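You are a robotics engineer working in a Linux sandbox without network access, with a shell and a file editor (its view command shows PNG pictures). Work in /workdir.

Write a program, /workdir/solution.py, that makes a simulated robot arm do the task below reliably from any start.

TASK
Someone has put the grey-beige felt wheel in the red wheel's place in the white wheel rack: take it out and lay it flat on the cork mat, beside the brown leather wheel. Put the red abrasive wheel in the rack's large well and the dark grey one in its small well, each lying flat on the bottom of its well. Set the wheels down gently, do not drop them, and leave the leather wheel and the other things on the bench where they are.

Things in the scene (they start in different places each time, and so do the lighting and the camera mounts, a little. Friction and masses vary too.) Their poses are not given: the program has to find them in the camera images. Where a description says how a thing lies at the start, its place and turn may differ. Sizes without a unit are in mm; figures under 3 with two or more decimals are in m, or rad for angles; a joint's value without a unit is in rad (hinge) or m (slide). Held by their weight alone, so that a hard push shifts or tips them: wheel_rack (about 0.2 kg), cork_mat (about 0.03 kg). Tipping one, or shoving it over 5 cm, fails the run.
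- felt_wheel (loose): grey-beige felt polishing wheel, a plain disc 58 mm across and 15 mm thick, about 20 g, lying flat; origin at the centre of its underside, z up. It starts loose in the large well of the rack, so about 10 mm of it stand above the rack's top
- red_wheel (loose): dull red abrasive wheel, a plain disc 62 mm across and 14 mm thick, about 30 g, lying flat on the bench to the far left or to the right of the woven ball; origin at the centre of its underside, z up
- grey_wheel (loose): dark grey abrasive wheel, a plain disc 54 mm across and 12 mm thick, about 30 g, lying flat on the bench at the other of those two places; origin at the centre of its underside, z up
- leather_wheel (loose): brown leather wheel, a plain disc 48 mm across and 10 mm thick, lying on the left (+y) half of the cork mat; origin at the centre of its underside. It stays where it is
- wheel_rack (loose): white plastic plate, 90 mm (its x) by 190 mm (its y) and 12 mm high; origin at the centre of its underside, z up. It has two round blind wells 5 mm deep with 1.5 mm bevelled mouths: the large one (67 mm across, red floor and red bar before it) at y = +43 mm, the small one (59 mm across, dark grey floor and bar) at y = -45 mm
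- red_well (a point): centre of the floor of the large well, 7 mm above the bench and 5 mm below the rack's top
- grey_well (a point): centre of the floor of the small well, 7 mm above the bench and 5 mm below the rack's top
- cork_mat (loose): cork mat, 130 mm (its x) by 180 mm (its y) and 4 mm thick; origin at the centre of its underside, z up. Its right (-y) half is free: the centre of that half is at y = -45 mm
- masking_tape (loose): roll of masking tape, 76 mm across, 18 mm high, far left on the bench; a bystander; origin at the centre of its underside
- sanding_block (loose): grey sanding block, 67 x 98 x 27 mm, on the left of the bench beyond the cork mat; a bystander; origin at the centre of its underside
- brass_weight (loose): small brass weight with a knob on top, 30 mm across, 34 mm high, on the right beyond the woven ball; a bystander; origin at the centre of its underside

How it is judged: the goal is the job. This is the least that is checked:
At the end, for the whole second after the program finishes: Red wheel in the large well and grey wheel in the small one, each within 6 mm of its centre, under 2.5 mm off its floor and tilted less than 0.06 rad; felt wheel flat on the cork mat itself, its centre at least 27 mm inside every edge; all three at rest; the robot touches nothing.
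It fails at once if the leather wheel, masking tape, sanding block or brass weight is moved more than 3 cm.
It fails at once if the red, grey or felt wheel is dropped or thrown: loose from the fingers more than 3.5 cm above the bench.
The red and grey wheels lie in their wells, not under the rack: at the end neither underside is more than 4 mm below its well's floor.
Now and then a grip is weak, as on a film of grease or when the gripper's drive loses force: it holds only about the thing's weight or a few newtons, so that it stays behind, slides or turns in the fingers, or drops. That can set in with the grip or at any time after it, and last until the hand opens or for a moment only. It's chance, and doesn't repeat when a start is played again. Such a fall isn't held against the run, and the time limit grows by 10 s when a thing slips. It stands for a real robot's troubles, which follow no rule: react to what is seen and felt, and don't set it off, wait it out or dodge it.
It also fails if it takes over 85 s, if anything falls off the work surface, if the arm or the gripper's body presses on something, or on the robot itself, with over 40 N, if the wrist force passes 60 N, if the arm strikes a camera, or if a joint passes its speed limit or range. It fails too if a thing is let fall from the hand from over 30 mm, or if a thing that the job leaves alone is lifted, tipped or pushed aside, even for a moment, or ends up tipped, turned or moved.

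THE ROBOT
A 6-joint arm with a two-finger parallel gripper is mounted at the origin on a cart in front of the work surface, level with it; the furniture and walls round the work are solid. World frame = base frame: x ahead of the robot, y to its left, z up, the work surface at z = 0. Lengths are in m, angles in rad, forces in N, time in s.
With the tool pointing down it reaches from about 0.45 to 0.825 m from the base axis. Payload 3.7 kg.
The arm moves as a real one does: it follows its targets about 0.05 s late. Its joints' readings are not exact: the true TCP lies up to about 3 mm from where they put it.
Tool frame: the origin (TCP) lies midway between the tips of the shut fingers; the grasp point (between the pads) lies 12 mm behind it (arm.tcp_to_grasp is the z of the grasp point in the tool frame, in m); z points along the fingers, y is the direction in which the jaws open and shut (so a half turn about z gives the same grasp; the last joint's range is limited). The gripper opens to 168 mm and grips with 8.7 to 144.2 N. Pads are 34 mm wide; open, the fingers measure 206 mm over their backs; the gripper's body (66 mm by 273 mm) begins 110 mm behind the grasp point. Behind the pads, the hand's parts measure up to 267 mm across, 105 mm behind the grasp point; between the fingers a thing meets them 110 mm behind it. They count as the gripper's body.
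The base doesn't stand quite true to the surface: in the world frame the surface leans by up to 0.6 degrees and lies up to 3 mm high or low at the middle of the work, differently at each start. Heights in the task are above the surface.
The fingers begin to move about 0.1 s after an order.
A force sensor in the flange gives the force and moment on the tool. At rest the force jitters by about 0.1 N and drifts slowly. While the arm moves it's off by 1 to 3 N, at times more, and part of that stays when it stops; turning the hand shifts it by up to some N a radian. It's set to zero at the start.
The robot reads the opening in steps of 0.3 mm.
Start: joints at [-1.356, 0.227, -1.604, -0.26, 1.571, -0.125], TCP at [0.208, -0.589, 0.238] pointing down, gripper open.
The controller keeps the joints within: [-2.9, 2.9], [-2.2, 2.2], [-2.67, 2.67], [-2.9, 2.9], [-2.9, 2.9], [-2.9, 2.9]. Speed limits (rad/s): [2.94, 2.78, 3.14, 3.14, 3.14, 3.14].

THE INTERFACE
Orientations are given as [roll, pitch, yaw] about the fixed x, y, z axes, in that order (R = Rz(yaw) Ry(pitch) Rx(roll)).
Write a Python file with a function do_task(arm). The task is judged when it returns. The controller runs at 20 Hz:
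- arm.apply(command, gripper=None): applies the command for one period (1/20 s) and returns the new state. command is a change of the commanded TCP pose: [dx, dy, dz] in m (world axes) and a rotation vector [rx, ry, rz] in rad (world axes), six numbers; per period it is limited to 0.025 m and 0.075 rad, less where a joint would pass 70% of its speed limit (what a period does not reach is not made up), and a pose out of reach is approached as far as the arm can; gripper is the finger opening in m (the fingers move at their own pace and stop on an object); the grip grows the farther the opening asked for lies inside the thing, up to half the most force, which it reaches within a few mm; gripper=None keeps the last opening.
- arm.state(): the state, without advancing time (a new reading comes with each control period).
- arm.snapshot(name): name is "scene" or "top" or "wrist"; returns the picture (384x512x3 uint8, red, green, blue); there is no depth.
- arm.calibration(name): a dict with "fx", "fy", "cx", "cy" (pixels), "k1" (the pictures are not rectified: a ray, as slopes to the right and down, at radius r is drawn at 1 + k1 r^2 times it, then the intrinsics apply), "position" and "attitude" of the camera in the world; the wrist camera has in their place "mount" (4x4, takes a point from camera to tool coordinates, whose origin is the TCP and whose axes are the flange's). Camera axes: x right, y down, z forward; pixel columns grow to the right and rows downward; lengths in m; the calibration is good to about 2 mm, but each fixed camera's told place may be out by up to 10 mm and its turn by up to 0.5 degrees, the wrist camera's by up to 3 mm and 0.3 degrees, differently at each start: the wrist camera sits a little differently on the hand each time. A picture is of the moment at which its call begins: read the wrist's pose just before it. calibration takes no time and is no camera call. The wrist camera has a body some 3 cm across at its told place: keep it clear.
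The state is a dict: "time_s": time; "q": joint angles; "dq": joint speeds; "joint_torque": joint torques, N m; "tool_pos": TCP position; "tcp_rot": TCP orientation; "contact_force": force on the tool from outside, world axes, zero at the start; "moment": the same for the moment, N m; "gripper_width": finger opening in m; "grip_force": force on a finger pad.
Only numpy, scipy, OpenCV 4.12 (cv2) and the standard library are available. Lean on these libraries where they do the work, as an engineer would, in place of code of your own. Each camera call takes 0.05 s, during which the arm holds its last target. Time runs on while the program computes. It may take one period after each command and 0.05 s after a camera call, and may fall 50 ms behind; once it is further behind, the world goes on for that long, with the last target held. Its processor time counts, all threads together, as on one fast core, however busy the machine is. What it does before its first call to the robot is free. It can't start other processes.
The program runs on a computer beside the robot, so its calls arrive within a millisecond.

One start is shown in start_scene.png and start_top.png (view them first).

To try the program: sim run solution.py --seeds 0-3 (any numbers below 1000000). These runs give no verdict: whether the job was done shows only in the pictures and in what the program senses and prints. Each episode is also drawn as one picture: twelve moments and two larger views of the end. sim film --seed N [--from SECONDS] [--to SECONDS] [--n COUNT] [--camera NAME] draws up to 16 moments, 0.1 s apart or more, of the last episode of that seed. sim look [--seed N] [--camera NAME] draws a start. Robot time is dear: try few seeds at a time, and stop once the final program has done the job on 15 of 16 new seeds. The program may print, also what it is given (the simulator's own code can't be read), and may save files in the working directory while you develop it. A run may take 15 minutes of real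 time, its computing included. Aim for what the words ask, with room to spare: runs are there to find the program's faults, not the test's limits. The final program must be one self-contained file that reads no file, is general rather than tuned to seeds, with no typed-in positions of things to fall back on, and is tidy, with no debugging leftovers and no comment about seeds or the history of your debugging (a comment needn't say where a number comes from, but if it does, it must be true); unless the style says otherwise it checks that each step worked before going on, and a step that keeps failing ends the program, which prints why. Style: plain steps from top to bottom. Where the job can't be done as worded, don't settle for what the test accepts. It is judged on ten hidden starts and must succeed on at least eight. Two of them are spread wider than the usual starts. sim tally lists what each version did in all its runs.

View /workdir/start_scene.png

View /workdir/start_top.png

```bash
cd /workdir; ls -la; sim --help; sim run --help; sim look --help; sim film --help; nproc
```

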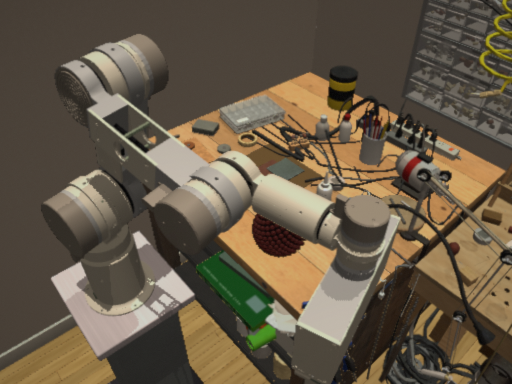

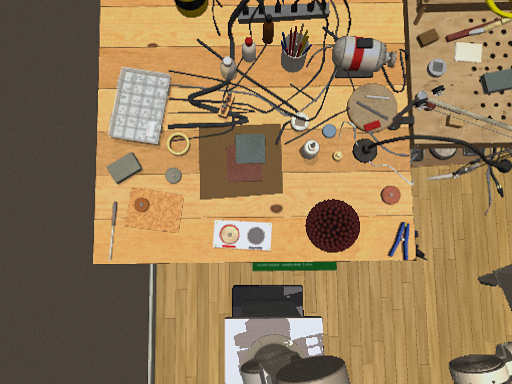

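```text
total 636
drwxr-xr-x  3 agent agent   4096 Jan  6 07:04 .
drwxr-xr-x 23 root  root    4096 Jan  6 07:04 ..
drwxr-xr-x  2 agent agent   4096 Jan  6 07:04 pics
-rw-r--r--  1 agent agent 292592 Jan  1  1970 start_scene.png
-rw-r--r--  1 agent agent 341790 Jan  1  1970 start_top.png
usage: sim [-h] {run,look,film,tally} ...

positional arguments:
  {run,look,film,tally}

options:
  -h, --help            show this help message and exit
usage: sim run [-h] [--seeds SEEDS] [--film] program

positional arguments:
  program

options:
  -h, --help     show this help message and exit
  --seeds SEEDS
  --film
usage: sim look [-h] [--seed SEED] [--camera CAMERA]

options:
  -h, --help       show this help message and exit
  --seed SEED
  --camera CAMERA
usage: sim film [-h] [--seed SEED] [--from START] [--to STOP] [--n N]
                [--camera CAMERA]

options:
  -h, --help       show this help message and exit
  --seed SEED
  --from START
  --to STOP
  --n N
  --camera CAMERA
4
```

```bash
cd /workdir; cat > p0.py <<'E'
import numpy as np, cv2, time, os
def do_task(arm):
    np.set_printoptions(precision=4,suppress=True)
    print(arm.state(), arm.tcp_to_grasp, [a for a in dir(arm) if not a.startswith('_')])
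    for n in ('scene','top','wrist'):
        print(n, arm.calibration(n))
        cv2.imwrite(f'p0_{n}.png', arm.snapshot(n)[:,:,::-1])
E
sim run p0.py --seeds 0; for s in 1 2 3 4 5 6; do sim look --seed $s --camera top; done; ls pics; python3 -c "import cv2,scipy;print(cv2.__version__)"
```

```text
seed 0: ran (1.45 s)
  peaks (forces smoothed over 0.04 s; joint_speed as a share of its limit): {'wrist_N': 0.05, 'joint_speed': 0.0}
  printed:
    {'time_s': 0.0, 'q': array([-1.3561,  0.2272, -1.6042, -0.2595,  1.5708, -0.1251]), 'dq': array([ 0.0007, -0.0004, -0.0007, -0.0004, -0.0009,  0.0002]), 'joint_torque': array([ -0.1023, -44.8139,  37.048 ,  -8.8098,  -0.0002,   0.0021]), 'tool_pos': array([ 0.2083, -0.5891,  0.238 ]), 'tcp_rot': array([-3.1414,  0.0011, -1.231 ]), 'contact_force': array([0., 0., 0.]), 'moment': array([-0.0001, -0.0007,  0.0004]), 'grip_force': 0.0, 'gripper_width': 0.16799999999999998} -0.0115 ['MotionError', 'apply', 'calibration', 'snapshot', 'state', 'tcp_to_grasp']
    scene {'fx': 434.6093048821153, 'fy': 434.6093048821153, 'cx': 255.2437037728538, 'cy': 187.57241435260943, 'k1': -0.09246982638647093, 'position': array([-0.1672, -0.8307,  1.0009]), 'attitude': array([-2.2758,  0.0326, -0.7159])}
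    top {'fx': 406.8458836168074, 'fy': 406.8458836168074, 'cx': 253.34618061403225, 'cy': 194.17696575812636, 'k1': 0.024223159461579064, 'position': array([0.4106, 0.0629, 1.3483]), 'attitude': array([-3.0153,  0.0039, -1.571 ])}
    wrist {'fx': 307.39240549490694, 'fy': 307.39240549490694, 'cx': 253.20064732080402, 'cy': 192.5977115932555, 'k1': -0.012027131788547828, 'mount': array([[-0.0003, -0.962 , -0.2732,  0.0934],
           [ 1.    , -0.0001, -0.001 , -0.0144],
           [ 0.0009, -0.2732,  0.962 , -0.2207],
           [ 0.    ,  0.    ,  0.    ,  1.    ]])}
1 run
picture: /workdir/pics/look_1.png
picture: /workdir/pics/look_2.png
picture: /workdir/pics/look_3.png
picture: /workdir/pics/look_4.png
picture: /workdir/pics/look_5.png
picture: /workdir/pics/look_6.png
look_1.png
look_2.png
look_3.png
look_4.png
look_5.png
look_6.png
4.12.0
```

```bash
cd /workdir; python3 -c "
import cv2,numpy as np
im=[cv2.imread(f'pics/look_{i}.png') for i in range(1,7)]
print(im[0].shape)
im=[cv2.resize(i[90:290,70:440],None,fx=2,fy=2,interpolation=cv2.INTER_CUBIC) if i.shape[0]==384 else i for i in im]
cv2.imwrite('m.png',np.vstack([np.hstack(im[k:k+2]) for k in (0,2,4)]))"
```

View /workdir/m.png

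View /workdir/p0_wrist.png

```text
(384, 512, 3)
```

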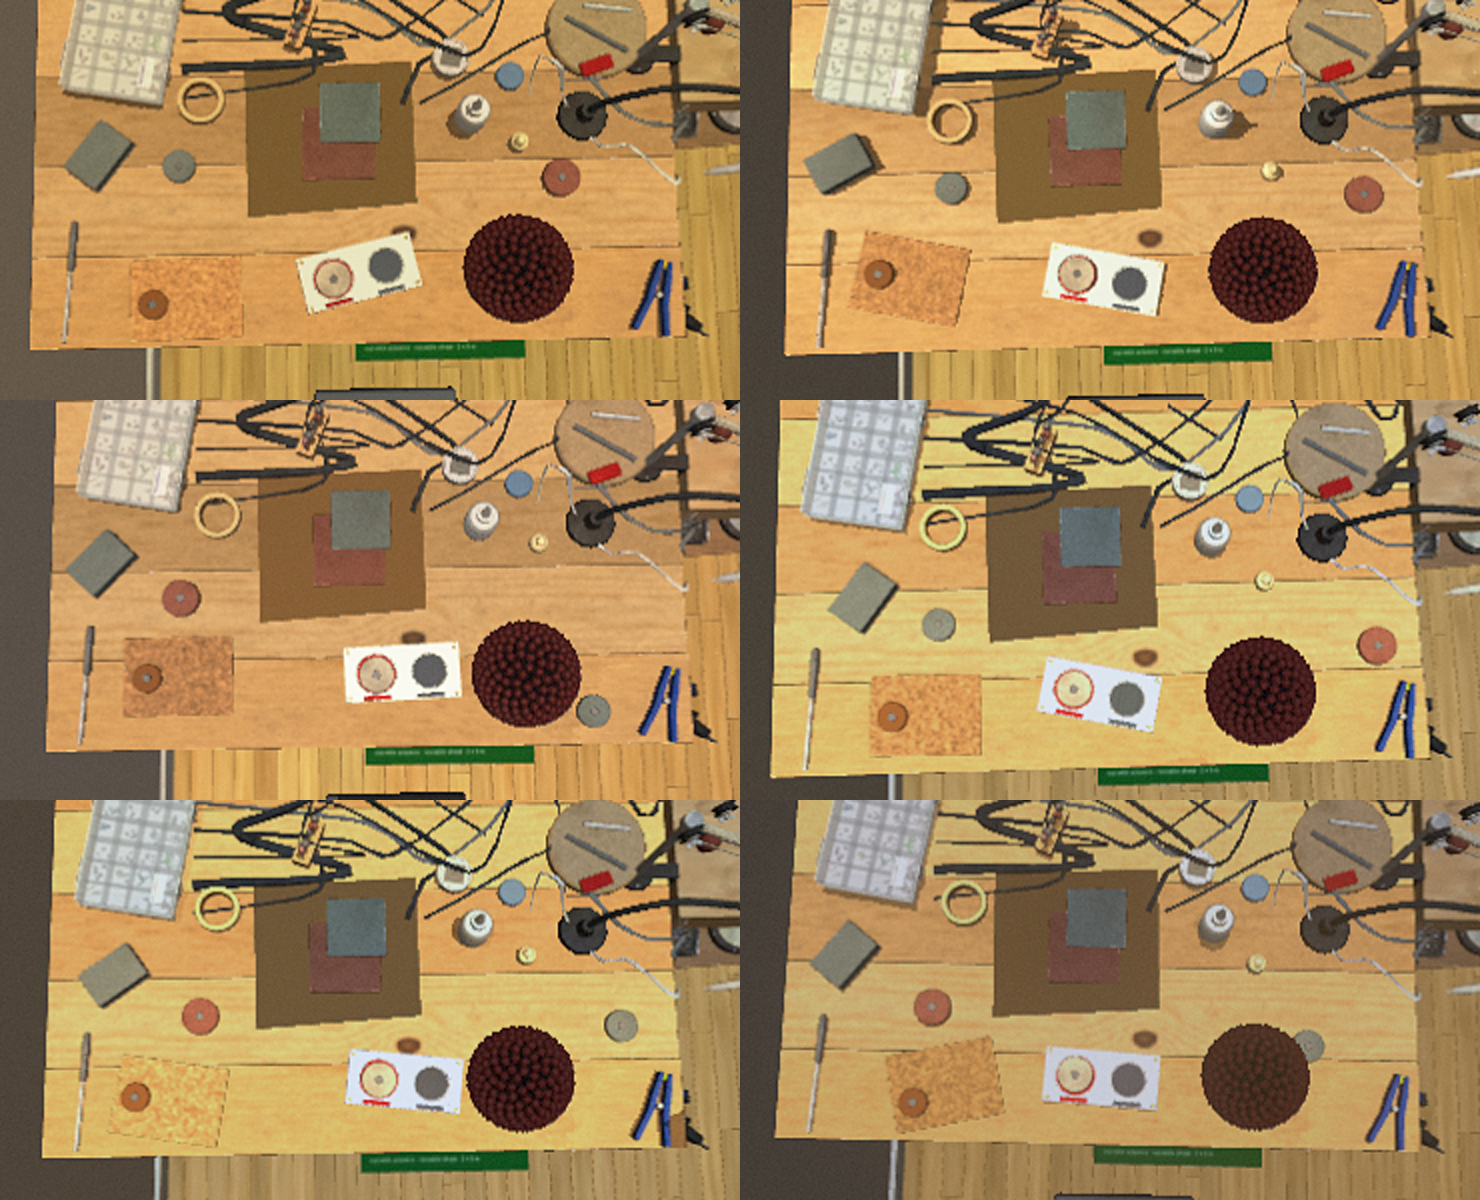

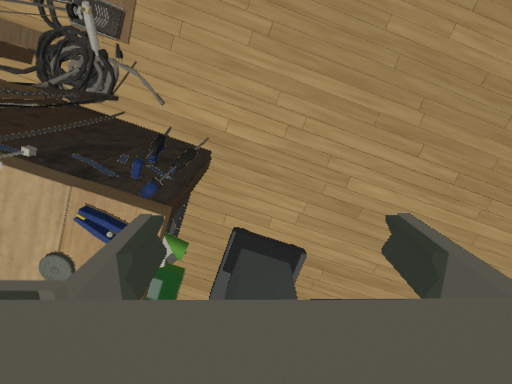

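```bash
cd /workdir; mkdir -p tops; for s in $(seq 0 47); do sim look --seed $s --camera top >/dev/null; cp pics/look_$s.png tops/$s.png; done; python3 -c "
import cv2,numpy as np
im=[cv2.imread(f'tops/{i}.png')[110:280,80:440] for i in range(7,47)]
cv2.imwrite('m.png',np.vstack([np.hstack(im[k:k+5]) for k in range(0,40,5)]))
cv2.imwrite('m2.png',cv2.resize(cv2.imread('p0_scene.png')[40:340,150:512],None,fx=4,fy=4,interpolation=cv2.INTER_CUBIC))"; sim look --camera x; sim tally
```

View /workdir/m.png

View /workdir/m2.png

```text
version 1, p0.py: 1 runs, on seeds 0; peak wrist force 0 N, highest fall 0 mm, largest shift of a thing to be left alone 0 mm
The program as it stands hasn't run.
cp: cannot stat 'pics/look_0.png': No such file or directory
refused: cameras: scene, top, wrist
```

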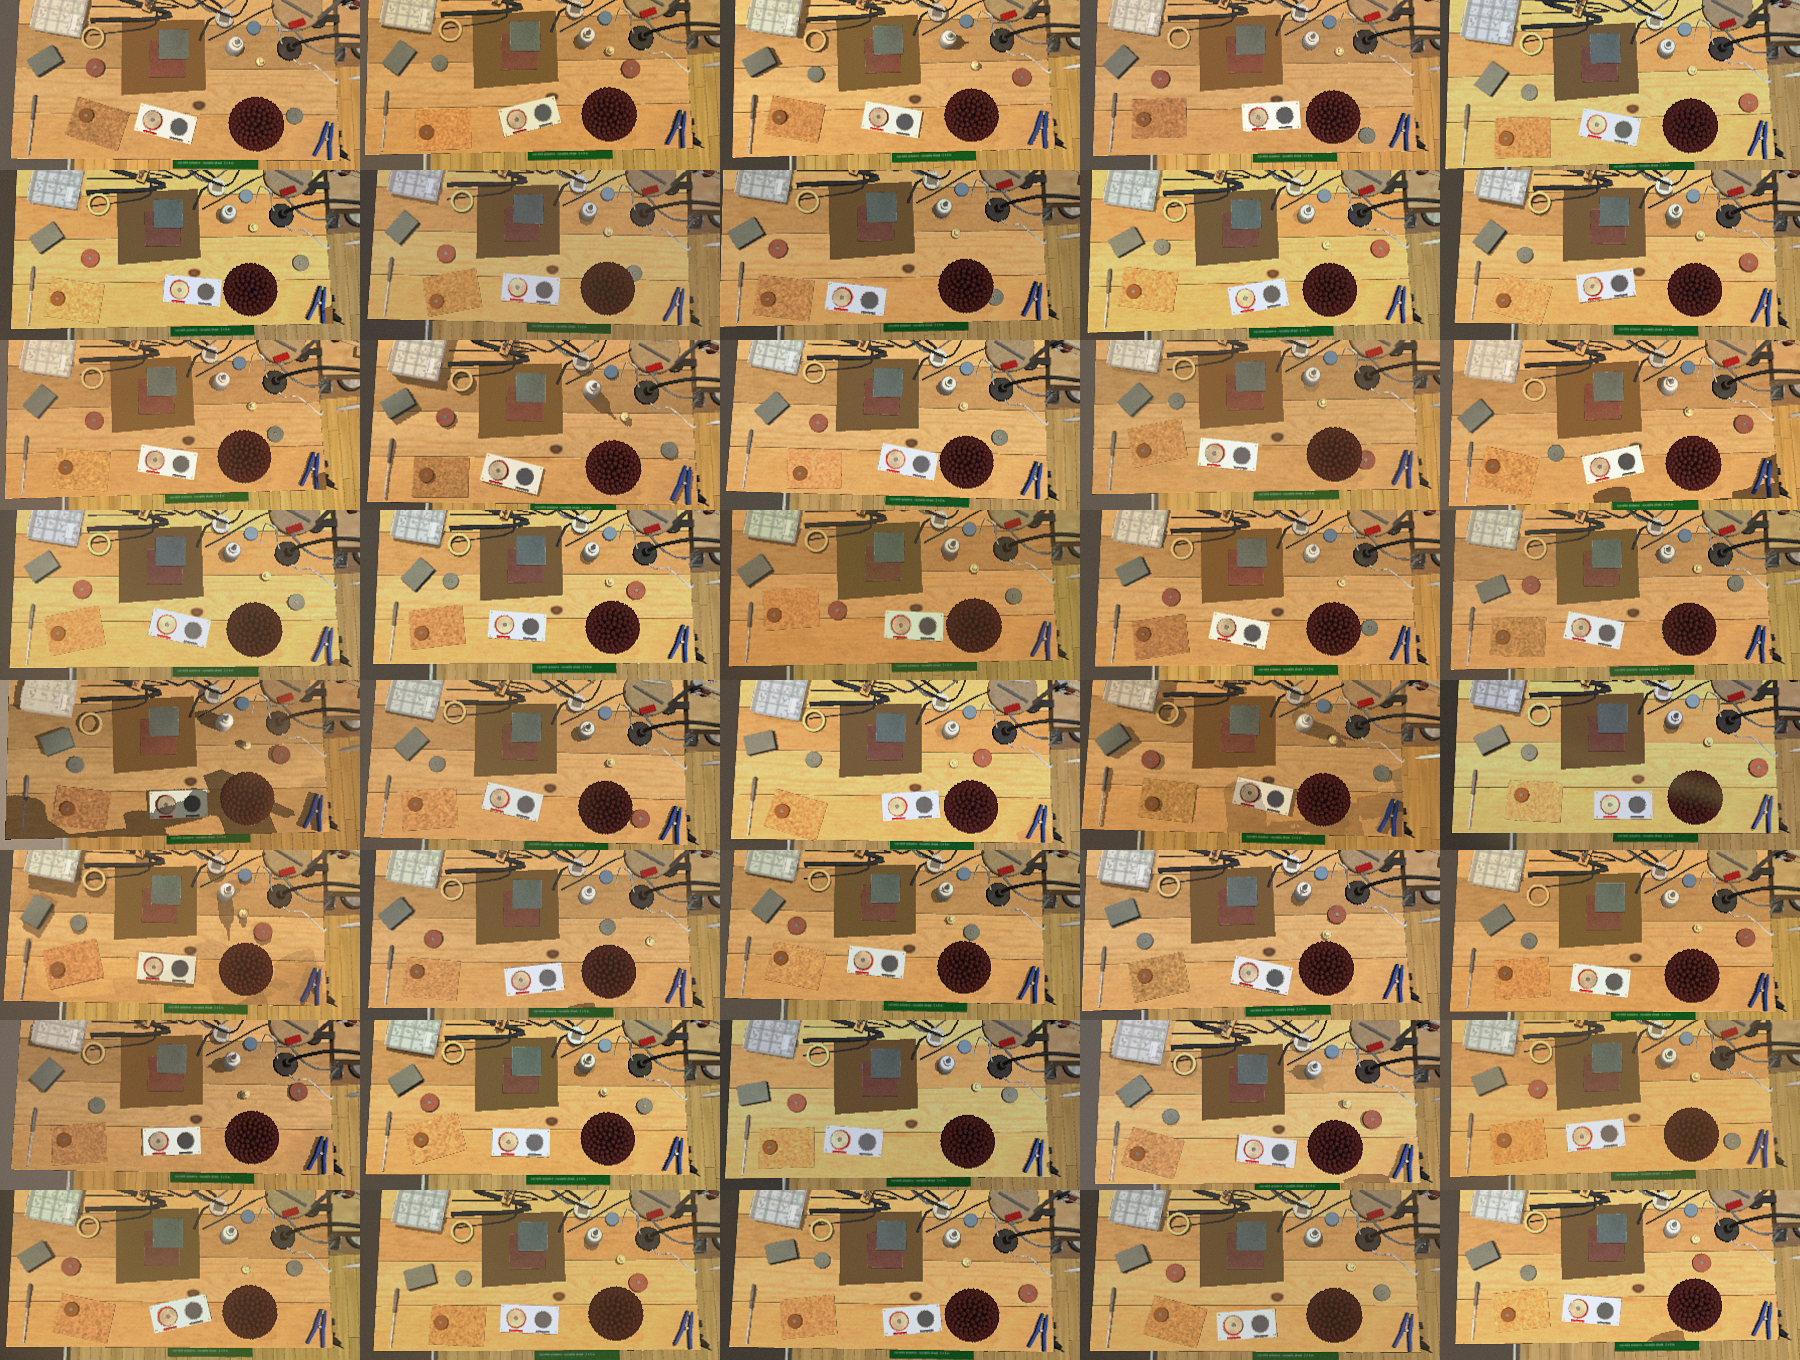

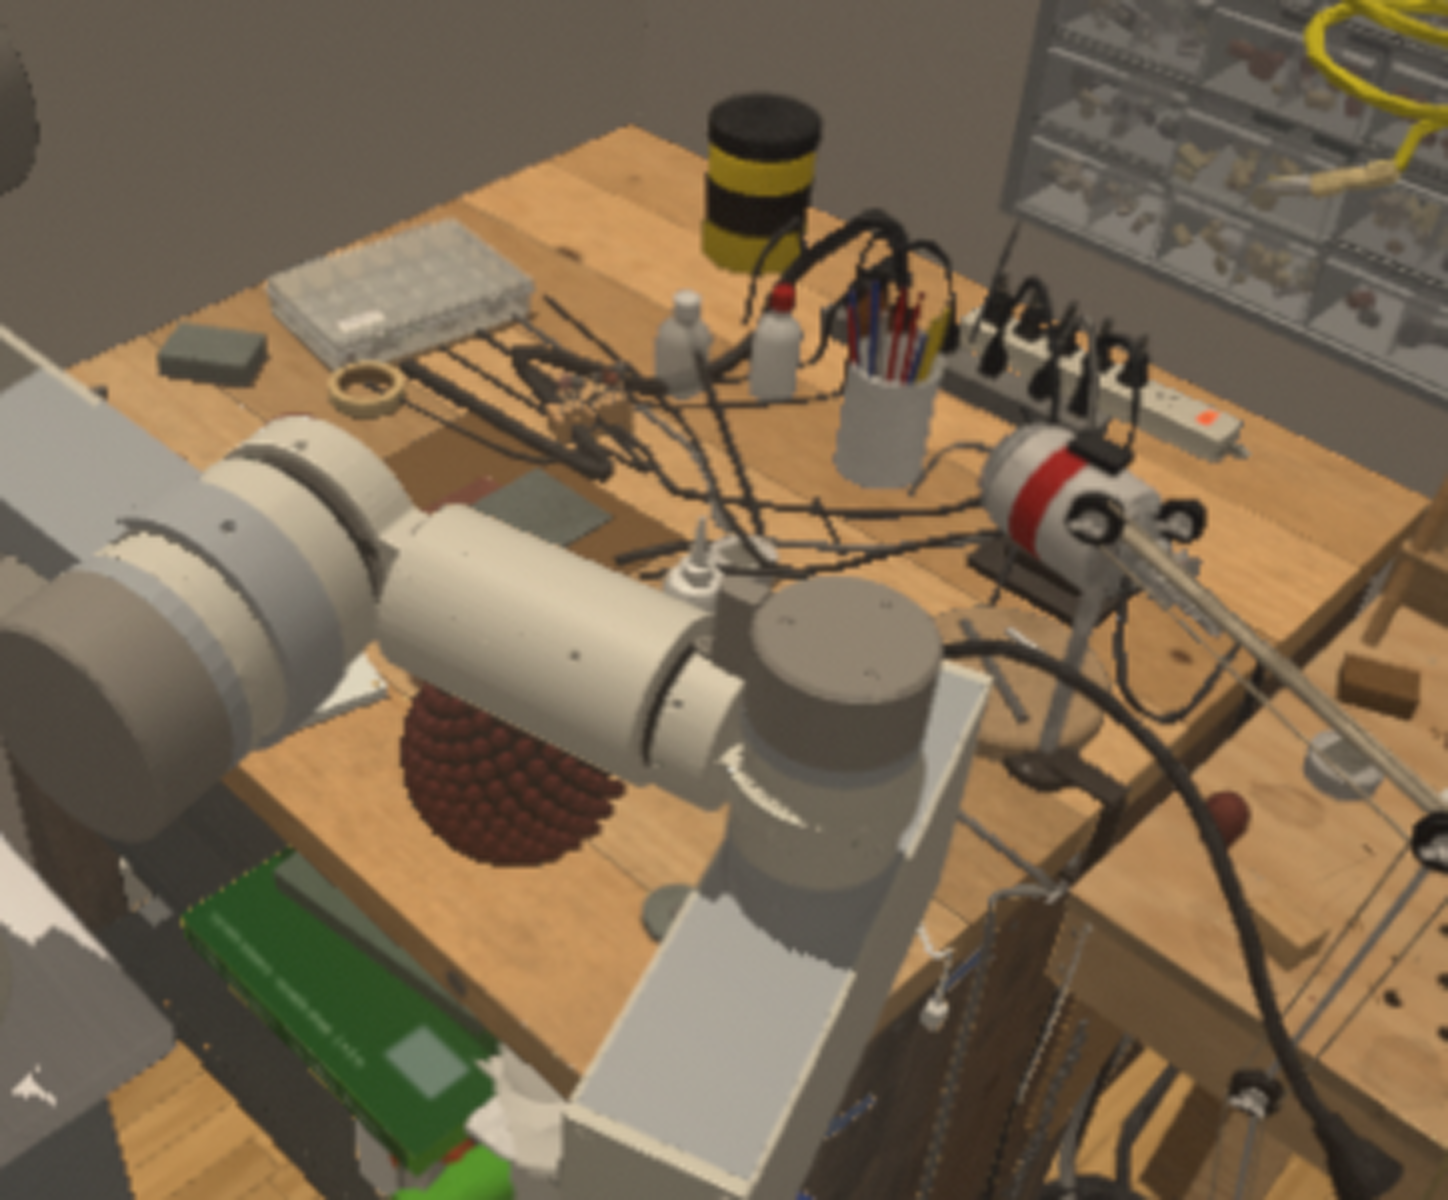

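```bash
cd /workdir; rm tops/*; for s in $(seq 0 47); do cp pics/look_$((s+7)).png tops/$s.png; done
cat > u.py <<'E'
import numpy as np, cv2
from scipy.spatial.transform import Rotation as Ro
np.set_printoptions(precision=4,suppress=True,linewidth=150)
S={'fx': 434.6093048821153, 'fy': 434.6093048821153, 'cx': 255.2437037728538, 'cy': 187.57241435260943, 'k1': -0.09246982638647093, 'position': np.array([-0.1672, -0.8307,  1.0009]), 'attitude': np.array([-2.2758,  0.0326, -0.7159])}
T={'fx': 406.8458836168074, 'fy': 406.8458836168074, 'cx': 253.34618061403225, 'cy': 194.17696575812636, 'k1': 0.024223159461579064, 'position': np.array([0.4106, 0.0629, 1.3483]), 'attitude': np.array([-3.0153,  0.0039, -1.571 ])}
def ray(c,u,v):
    K=np.array([[c['fx'],0,c['cx']],[0,c['fy'],c['cy']],[0,0,1]])
    x,y=cv2.undistortPoints(np.array([[[u,v]]],float),K,np.array([c['k1'],0,0,0]))[0,0]
    d=Ro.from_euler('xyz',c['attitude']).apply([x,y,1]); return c['position'],d/np.linalg.norm(d)
def plane(c,u,v,z=0):
    o,d=ray(c,u,v); return o+d*(z-o[2])/d[2]
def tri(a,b):
    (o1,d1),(o2,d2)=a,b
    t=np.linalg.lstsq(np.c_[d1,-d2],o2-o1,rcond=None)[0]; p,q=o1+t[0]*d1,o2+t[1]*d2
    return (p+q)/2,np.linalg.norm(p-q)
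E
python3 -c "
from u import *
cv2.imwrite('m.png',cv2.resize(cv2.imread('p0_top.png')[60:300,230:512],None,fx=5,fy=5,interpolation=cv2.INTER_CUBIC))
for n,p in dict(ball=(335,233),rack=(245,235),mat=(170,235),L=(175,177),neck=(368,155)).items(): print(n,plane(T,*p))
"
```

View /workdir/m.png

```text
ball [ 0.4527 -0.2008  0.    ]
rack [0.4461 0.0957 0.    ]
mat [0.4463 0.343  0.    ]
L [0.6401 0.3312 0.    ]
neck [ 0.7146 -0.3184  0.    ]
```

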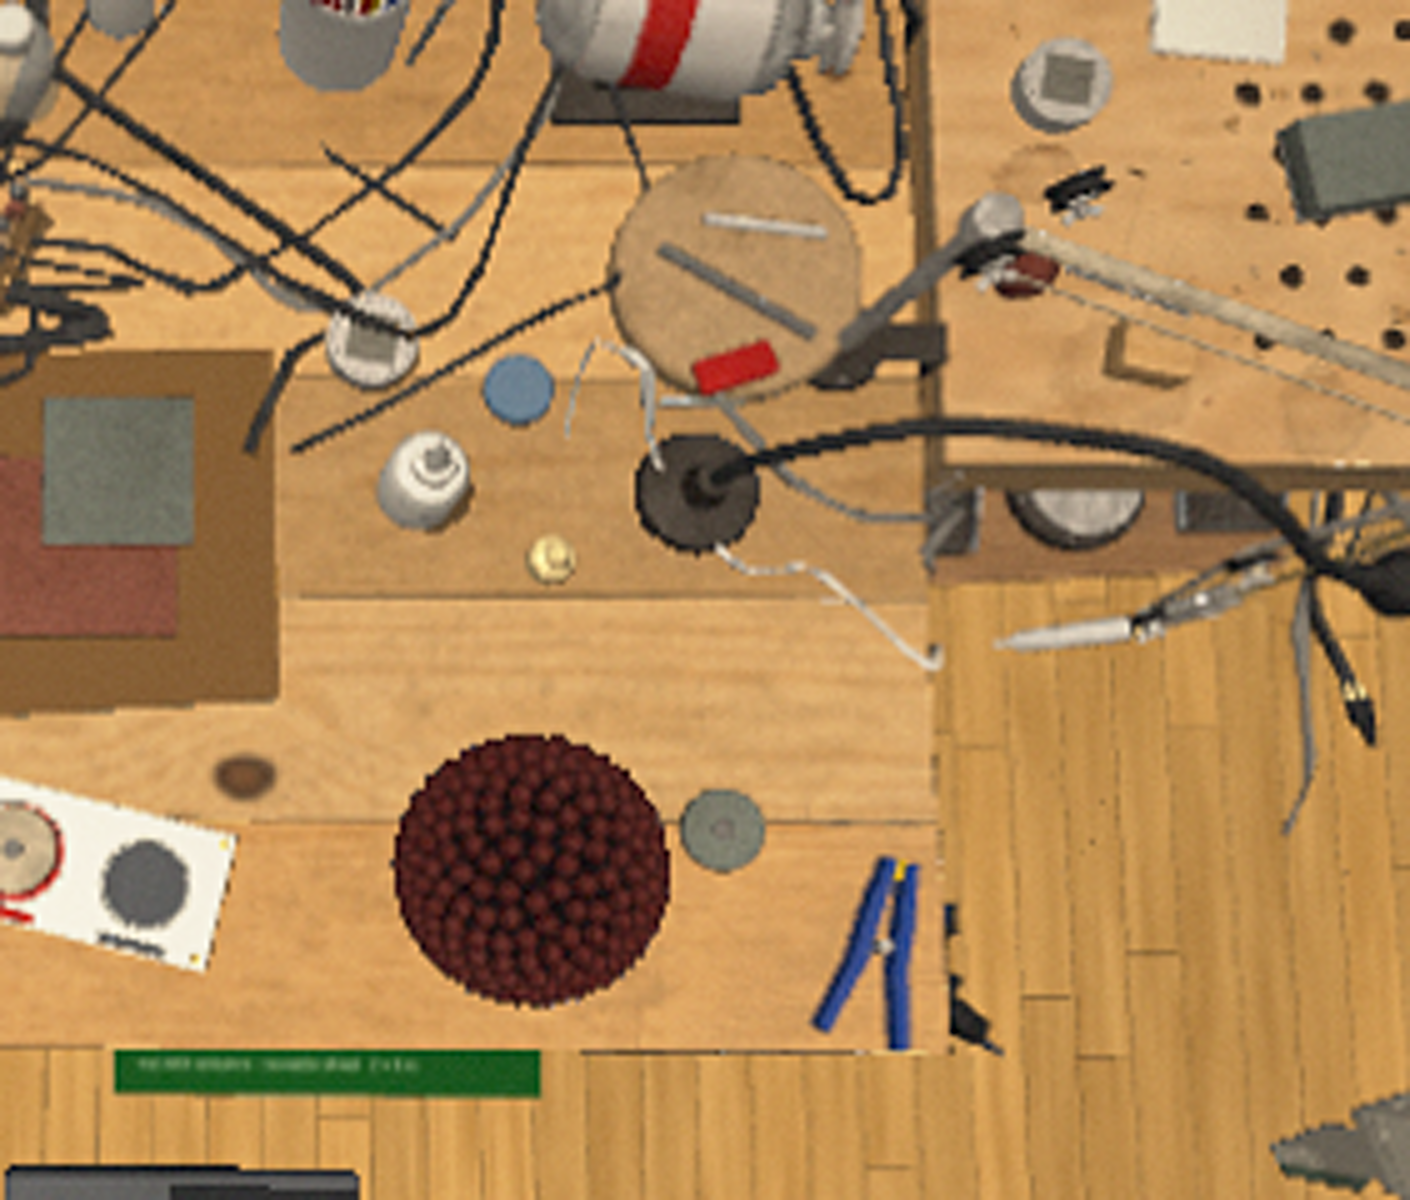

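```bash
cd /workdir; mkdir -p d; cat > p1.py <<'E'
import numpy as np, cv2, time, pickle
from scipy.spatial.transform import Rotation as Ro
np.set_printoptions(precision=4,suppress=True,linewidth=170)
def do_task(arm):
    s=arm.state(); cmd=[s['tool_pos'].copy(),Ro.from_euler('xyz',s['tcp_rot'])]
    shots=[]
    def shot(n):
        s=arm.state(); shots.append((n,s,arm.calibration(n),arm.snapshot(n)))
    def move(p,yaw,T,g=None,log=False):
        p0,R0=cmd; R1=Ro.from_euler('xyz',[np.pi,0,yaw]); rv=(R1*R0.inv()).as_rotvec(); n=int(T*20); a=0
        for i in range(1,n+1):
            t=i/n; b=t*t*(3-2*t)
            s=arm.apply(np.r_[(np.array(p)-p0)*(b-a),rv*(b-a)],g); a=b
        cmd[:]=np.array(p,float),R1
        for i in range(6):
            s=arm.apply(np.zeros(6))
            if log: print('   ',s['tool_pos']-p,s['gripper_width'])
        print(round(s['time_s'],2),p,s['tool_pos']-p,s['tcp_rot'],s['q'],s['contact_force'],s['gripper_width'])
    shot('top');shot('scene')
    move([.45,-.35,.27],-.6,1.5,log=True); shot('wrist'); shot('scene')
    move([.52,-.1,.27],0,1.5); shot('wrist'); shot('scene')
    move([.5,.1,.22],0,1.2); shot('wrist')
    move([.52,.33,.22],0,1.2); shot('wrist'); shot('scene')
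    move([.52,.33,.22],1.57,1.8,g=.08,log=True); shot('wrist')
    move([.446,.1,.12],1.57,1.5); shot('wrist'); shot('scene');shot('top')
    move([.446,.13,.06],1.57,1.); shot('wrist'); shot('scene')
    move([.40,.1,.06],1.57,1.); shot('wrist')
    move([.45,.1,.10],0,1.8); shot('wrist')
    move([.45,.1,.10],-1.57,1.8); shot('wrist');shot('scene')
    move([.6,.2,.015],-1.57,1.5); shot('wrist')
    f0=arm.state()['contact_force']
    for i in range(60):
        s=arm.apply([0,0,-.0005,0,0,0]); cmd[0][2]-=.0005
        print(round(cmd[0][2],4),s['tool_pos'],s['contact_force']-f0)
        if s['contact_force'][2]-f0[2]>4: break
    for i in range(5):
        s=arm.apply(np.zeros(6));print(s['tool_pos'],s['contact_force']-f0)
    move([.6,.2,.05],-1.57,.6)
    for i in range(20):
        s=arm.apply(np.zeros(6),0); print(s['gripper_width'],s['grip_force'])
    shot('wrist')
    pickle.dump(shots,open('d/p1.pk','wb'))
E
sim run p1.py --seeds 0; python3 -c "
import pickle,cv2,numpy as np
sh=pickle.load(open('d/p1.pk','rb'))
im=[s[3][:,:,::-1] for s in sh if s[0]=='wrist']; print(len(im))
cv2.imwrite('m.png',np.vstack([np.hstack(im[k:k+3]) for k in range(0,12,3)]))
im=[s[3][:,:,::-1] for s in sh if s[0]!='wrist'];print(len(im))
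cv2.imwrite('m2.png',np.vstack([np.hstack(im[k:k+3]) for k in range(0,9,3)]))"
```

View /workdir/m.png

View /workdir/m2.png

```text
seed 0: ran (24.4 s)
  peaks (forces smoothed over 0.04 s; joint_speed as a share of its limit): {'wrist_N': 49.39, 'joint_speed': 0.42}
  printed:
        [0.0012 0.0015 0.0009] 0.16799999999999998
        [0.0008 0.001  0.0006] 0.16799999999999998
        [0.0002 0.0003 0.0005] 0.16799999999999998
        [-0.0003 -0.0003  0.0005] 0.16799999999999998
        [-0.0005 -0.0007  0.0005] 0.16799999999999998
        [-0.0006 -0.0008  0.0006] 0.16799999999999998
    1.9 [0.45, -0.35, 0.27] [-0.0006 -0.0008  0.0006] [ 3.1414 -0.0014 -0.6015] [-0.8     0.042  -1.7147 -0.1873  1.5708 -0.1985] [-5.0502 -0.2059 -0.5296] 0.16799999999999998
    3.8 [0.52, -0.1, 0.27] [-0.0001 -0.0008  0.0005] [ 3.1414 -0.0012 -0.001 ] [-0.3394 -0.0808 -1.8352 -0.1847  1.571  -0.3384] [-9.4975 -4.0491 -0.6522] 0.16799999999999998
    5.4 [0.5, 0.1, 0.22] [ 0.     -0.0008  0.0003] [-3.1414 -0.0006 -0.0013] [ 0.0421 -0.1005 -2.0124 -0.3417  1.571   0.0435] [-9.5099 -3.6217 -0.5629] 0.16799999999999998
    6.95 [0.52, 0.33, 0.22] [ 0.0009 -0.0005  0.0021] [-3.1406 -0.0038 -0.0012] [ 0.4374  0.213  -1.6764 -0.3225  1.5701  0.4386] [-9.6919 -3.5675  0.4093] 0.16799999999999998
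        [ 0.0002 -0.0006  0.0013] 0.079968
        [ 0.0001 -0.0005  0.0011] 0.079968
        [ 0.0001 -0.0005  0.0009] 0.079968
        [ 0.     -0.0005  0.0007] 0.079968
        [ 0.     -0.0005  0.0006] 0.079968
        [-0.     -0.0005  0.0004] 0.079968
    9.15 [0.52, 0.33, 0.22] [-0.     -0.0005  0.0004] [ 3.1415 -0.0009  1.5695] [ 0.4374  0.2145 -1.6774 -0.3215  1.5716 -1.1321] [ -6.446  -16.1222  -0.1944] 0.079968
    11.0 [0.446, 0.1, 0.12] [-0.0004  0.0003  0.0003] [-3.1412 -0.0012  1.5709] [ 0.0488 -0.0893 -2.357  -0.6966  1.572  -1.5221] [ -5.8015 -15.3883  -0.5126] 0.079968
    12.45 [0.446, 0.13, 0.06] [0.0003 0.0002 0.0011] [ 3.1401 -0.0014  1.5708] [ 0.1144  0.1248 -2.4093 -0.965   1.5721 -1.4563] [ -6.7099 -15.7513   0.1536] 0.079968
    13.85 [0.4, 0.1, 0.06] [-0.0002 -0.0004  0.0002] [-3.1413 -0.0011  1.5694] [ 0.0527 -0.0214 -2.5716 -0.9791  1.5719 -1.5167] [ -5.6248 -15.6374  -0.2018] 0.079968
    16.0 [0.45, 0.1, 0.1] [-0.     -0.0001  0.0004] [ 3.1415 -0.001   0.0004] [ 0.0486 -0.0189 -2.3759 -0.7872  1.5706  0.0482] [-9.2685 -3.3122 -0.3058] 0.079968
    18.15 [0.45, 0.1, 0.1] [ 0.0001 -0.0005  0.0005] [ 3.1414 -0.0011 -1.5706] [ 0.0484 -0.0185 -2.3741 -0.7845  1.5697  1.619 ] [ 2.7339 -0.4838 -0.3139] 0.079968
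    20.05 [0.6, 0.2, 0.015] [0.0009 0.0003 0.0019] [-3.1391 -0.0008 -1.5694] [ 0.1989  0.6144 -1.8469 -0.8928  1.5695  1.7683] [ 2.2397 -0.6071 -0.0774] 0.079968
    0.0145 [0.6006 0.2002 0.0167] [ 0.3248 -0.1771  0.1511]
    0.014 [0.6005 0.2001 0.0165] [ 0.1579 -0.1732  0.1475]
    0.0135 [0.6006 0.2    0.0161] [ 0.0593 -0.0405 -0.115 ]
    0.013 [0.6006 0.2    0.0154] [ 0.1191 -0.0777  0.4279]
    0.0125 [0.6004 0.1999 0.0145] [-0.0004 -0.5344 -0.0787]
    0.012 [0.6002 0.1998 0.0136] [ 0.1036 -0.5285  0.1443]
    0.0115 [0.6001 0.1998 0.0127] [ 0.4497 -0.2137 -0.3567]
    0.011 [0.6    0.1997 0.012 ] [ 0.7904 -0.4255 -0.3966]
    0.0105 [0.6    0.1997 0.0114] [ 0.6533 -0.51   -0.3588]
    0.01 [0.6    0.1997 0.0109] [ 0.9772 -0.2333  0.0781]
    0.0095 [0.6    0.1997 0.0105] [ 0.8623 -0.192  -0.1429]
    0.009 [0.6001 0.1997 0.01  ] [ 0.7518  0.0181 -0.389 ]
    0.0085 [0.6001 0.1997 0.0095] [ 0.3295 -0.1011  0.3049]
    0.008 [0.6001 0.1997 0.009 ] [ 0.2752 -0.2069  0.267 ]
    0.0075 [0.6001 0.1998 0.0085] [-0.4893 -0.7439  3.1903]
    0.007 [0.6002 0.1998 0.0083] [-24.1887  -7.681   40.5811]
    [0.6003 0.1998 0.0083] [-26.7839  -8.497   42.902 ]
    [0.6003 0.1998 0.0083] [-26.1845  -8.7208  41.8727]
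    [0.6003 0.1998 0.0083] [-25.7034  -8.6223  41.5583]
    [0.6003 0.1998 0.0083] [-25.8345  -8.4184  41.6113]
    [0.6003 0.1998 0.0083] [-25.4836  -8.3691  41.1703]
    22.05 [0.6, 0.2, 0.05] [-0.0001 -0.0003 -0.0002] [ 3.1404 -0.0014 -1.5701] [ 0.1983  0.5359 -1.8351 -0.7987  1.5697  1.7683] [ 2.1863 -0.5037 -0.0253] 0.079968
    0.079968 0.0
    0.079968 0.0
    0.076608 0.0
    0.070224 0.0
    0.063168 0.0
    0.055439999999999996 0.0
    0.047712 0.0
    0.039984 0.0
    0.032256 0.0
    0.024527999999999998 0.0
    0.016464 0.0
    0.008735999999999999 0.0
    0.0030239999999999998 0.0
    0.001008 0.0
    0.000336 0.0
    0.000336 0.0
    0.000336 0.0
    0.000336 0.0
    0.000336 0.0
    0.000336 0.0
seed 0 drawn, picture: /workdir/pics/film_2_0.png
1 run
12
9
```

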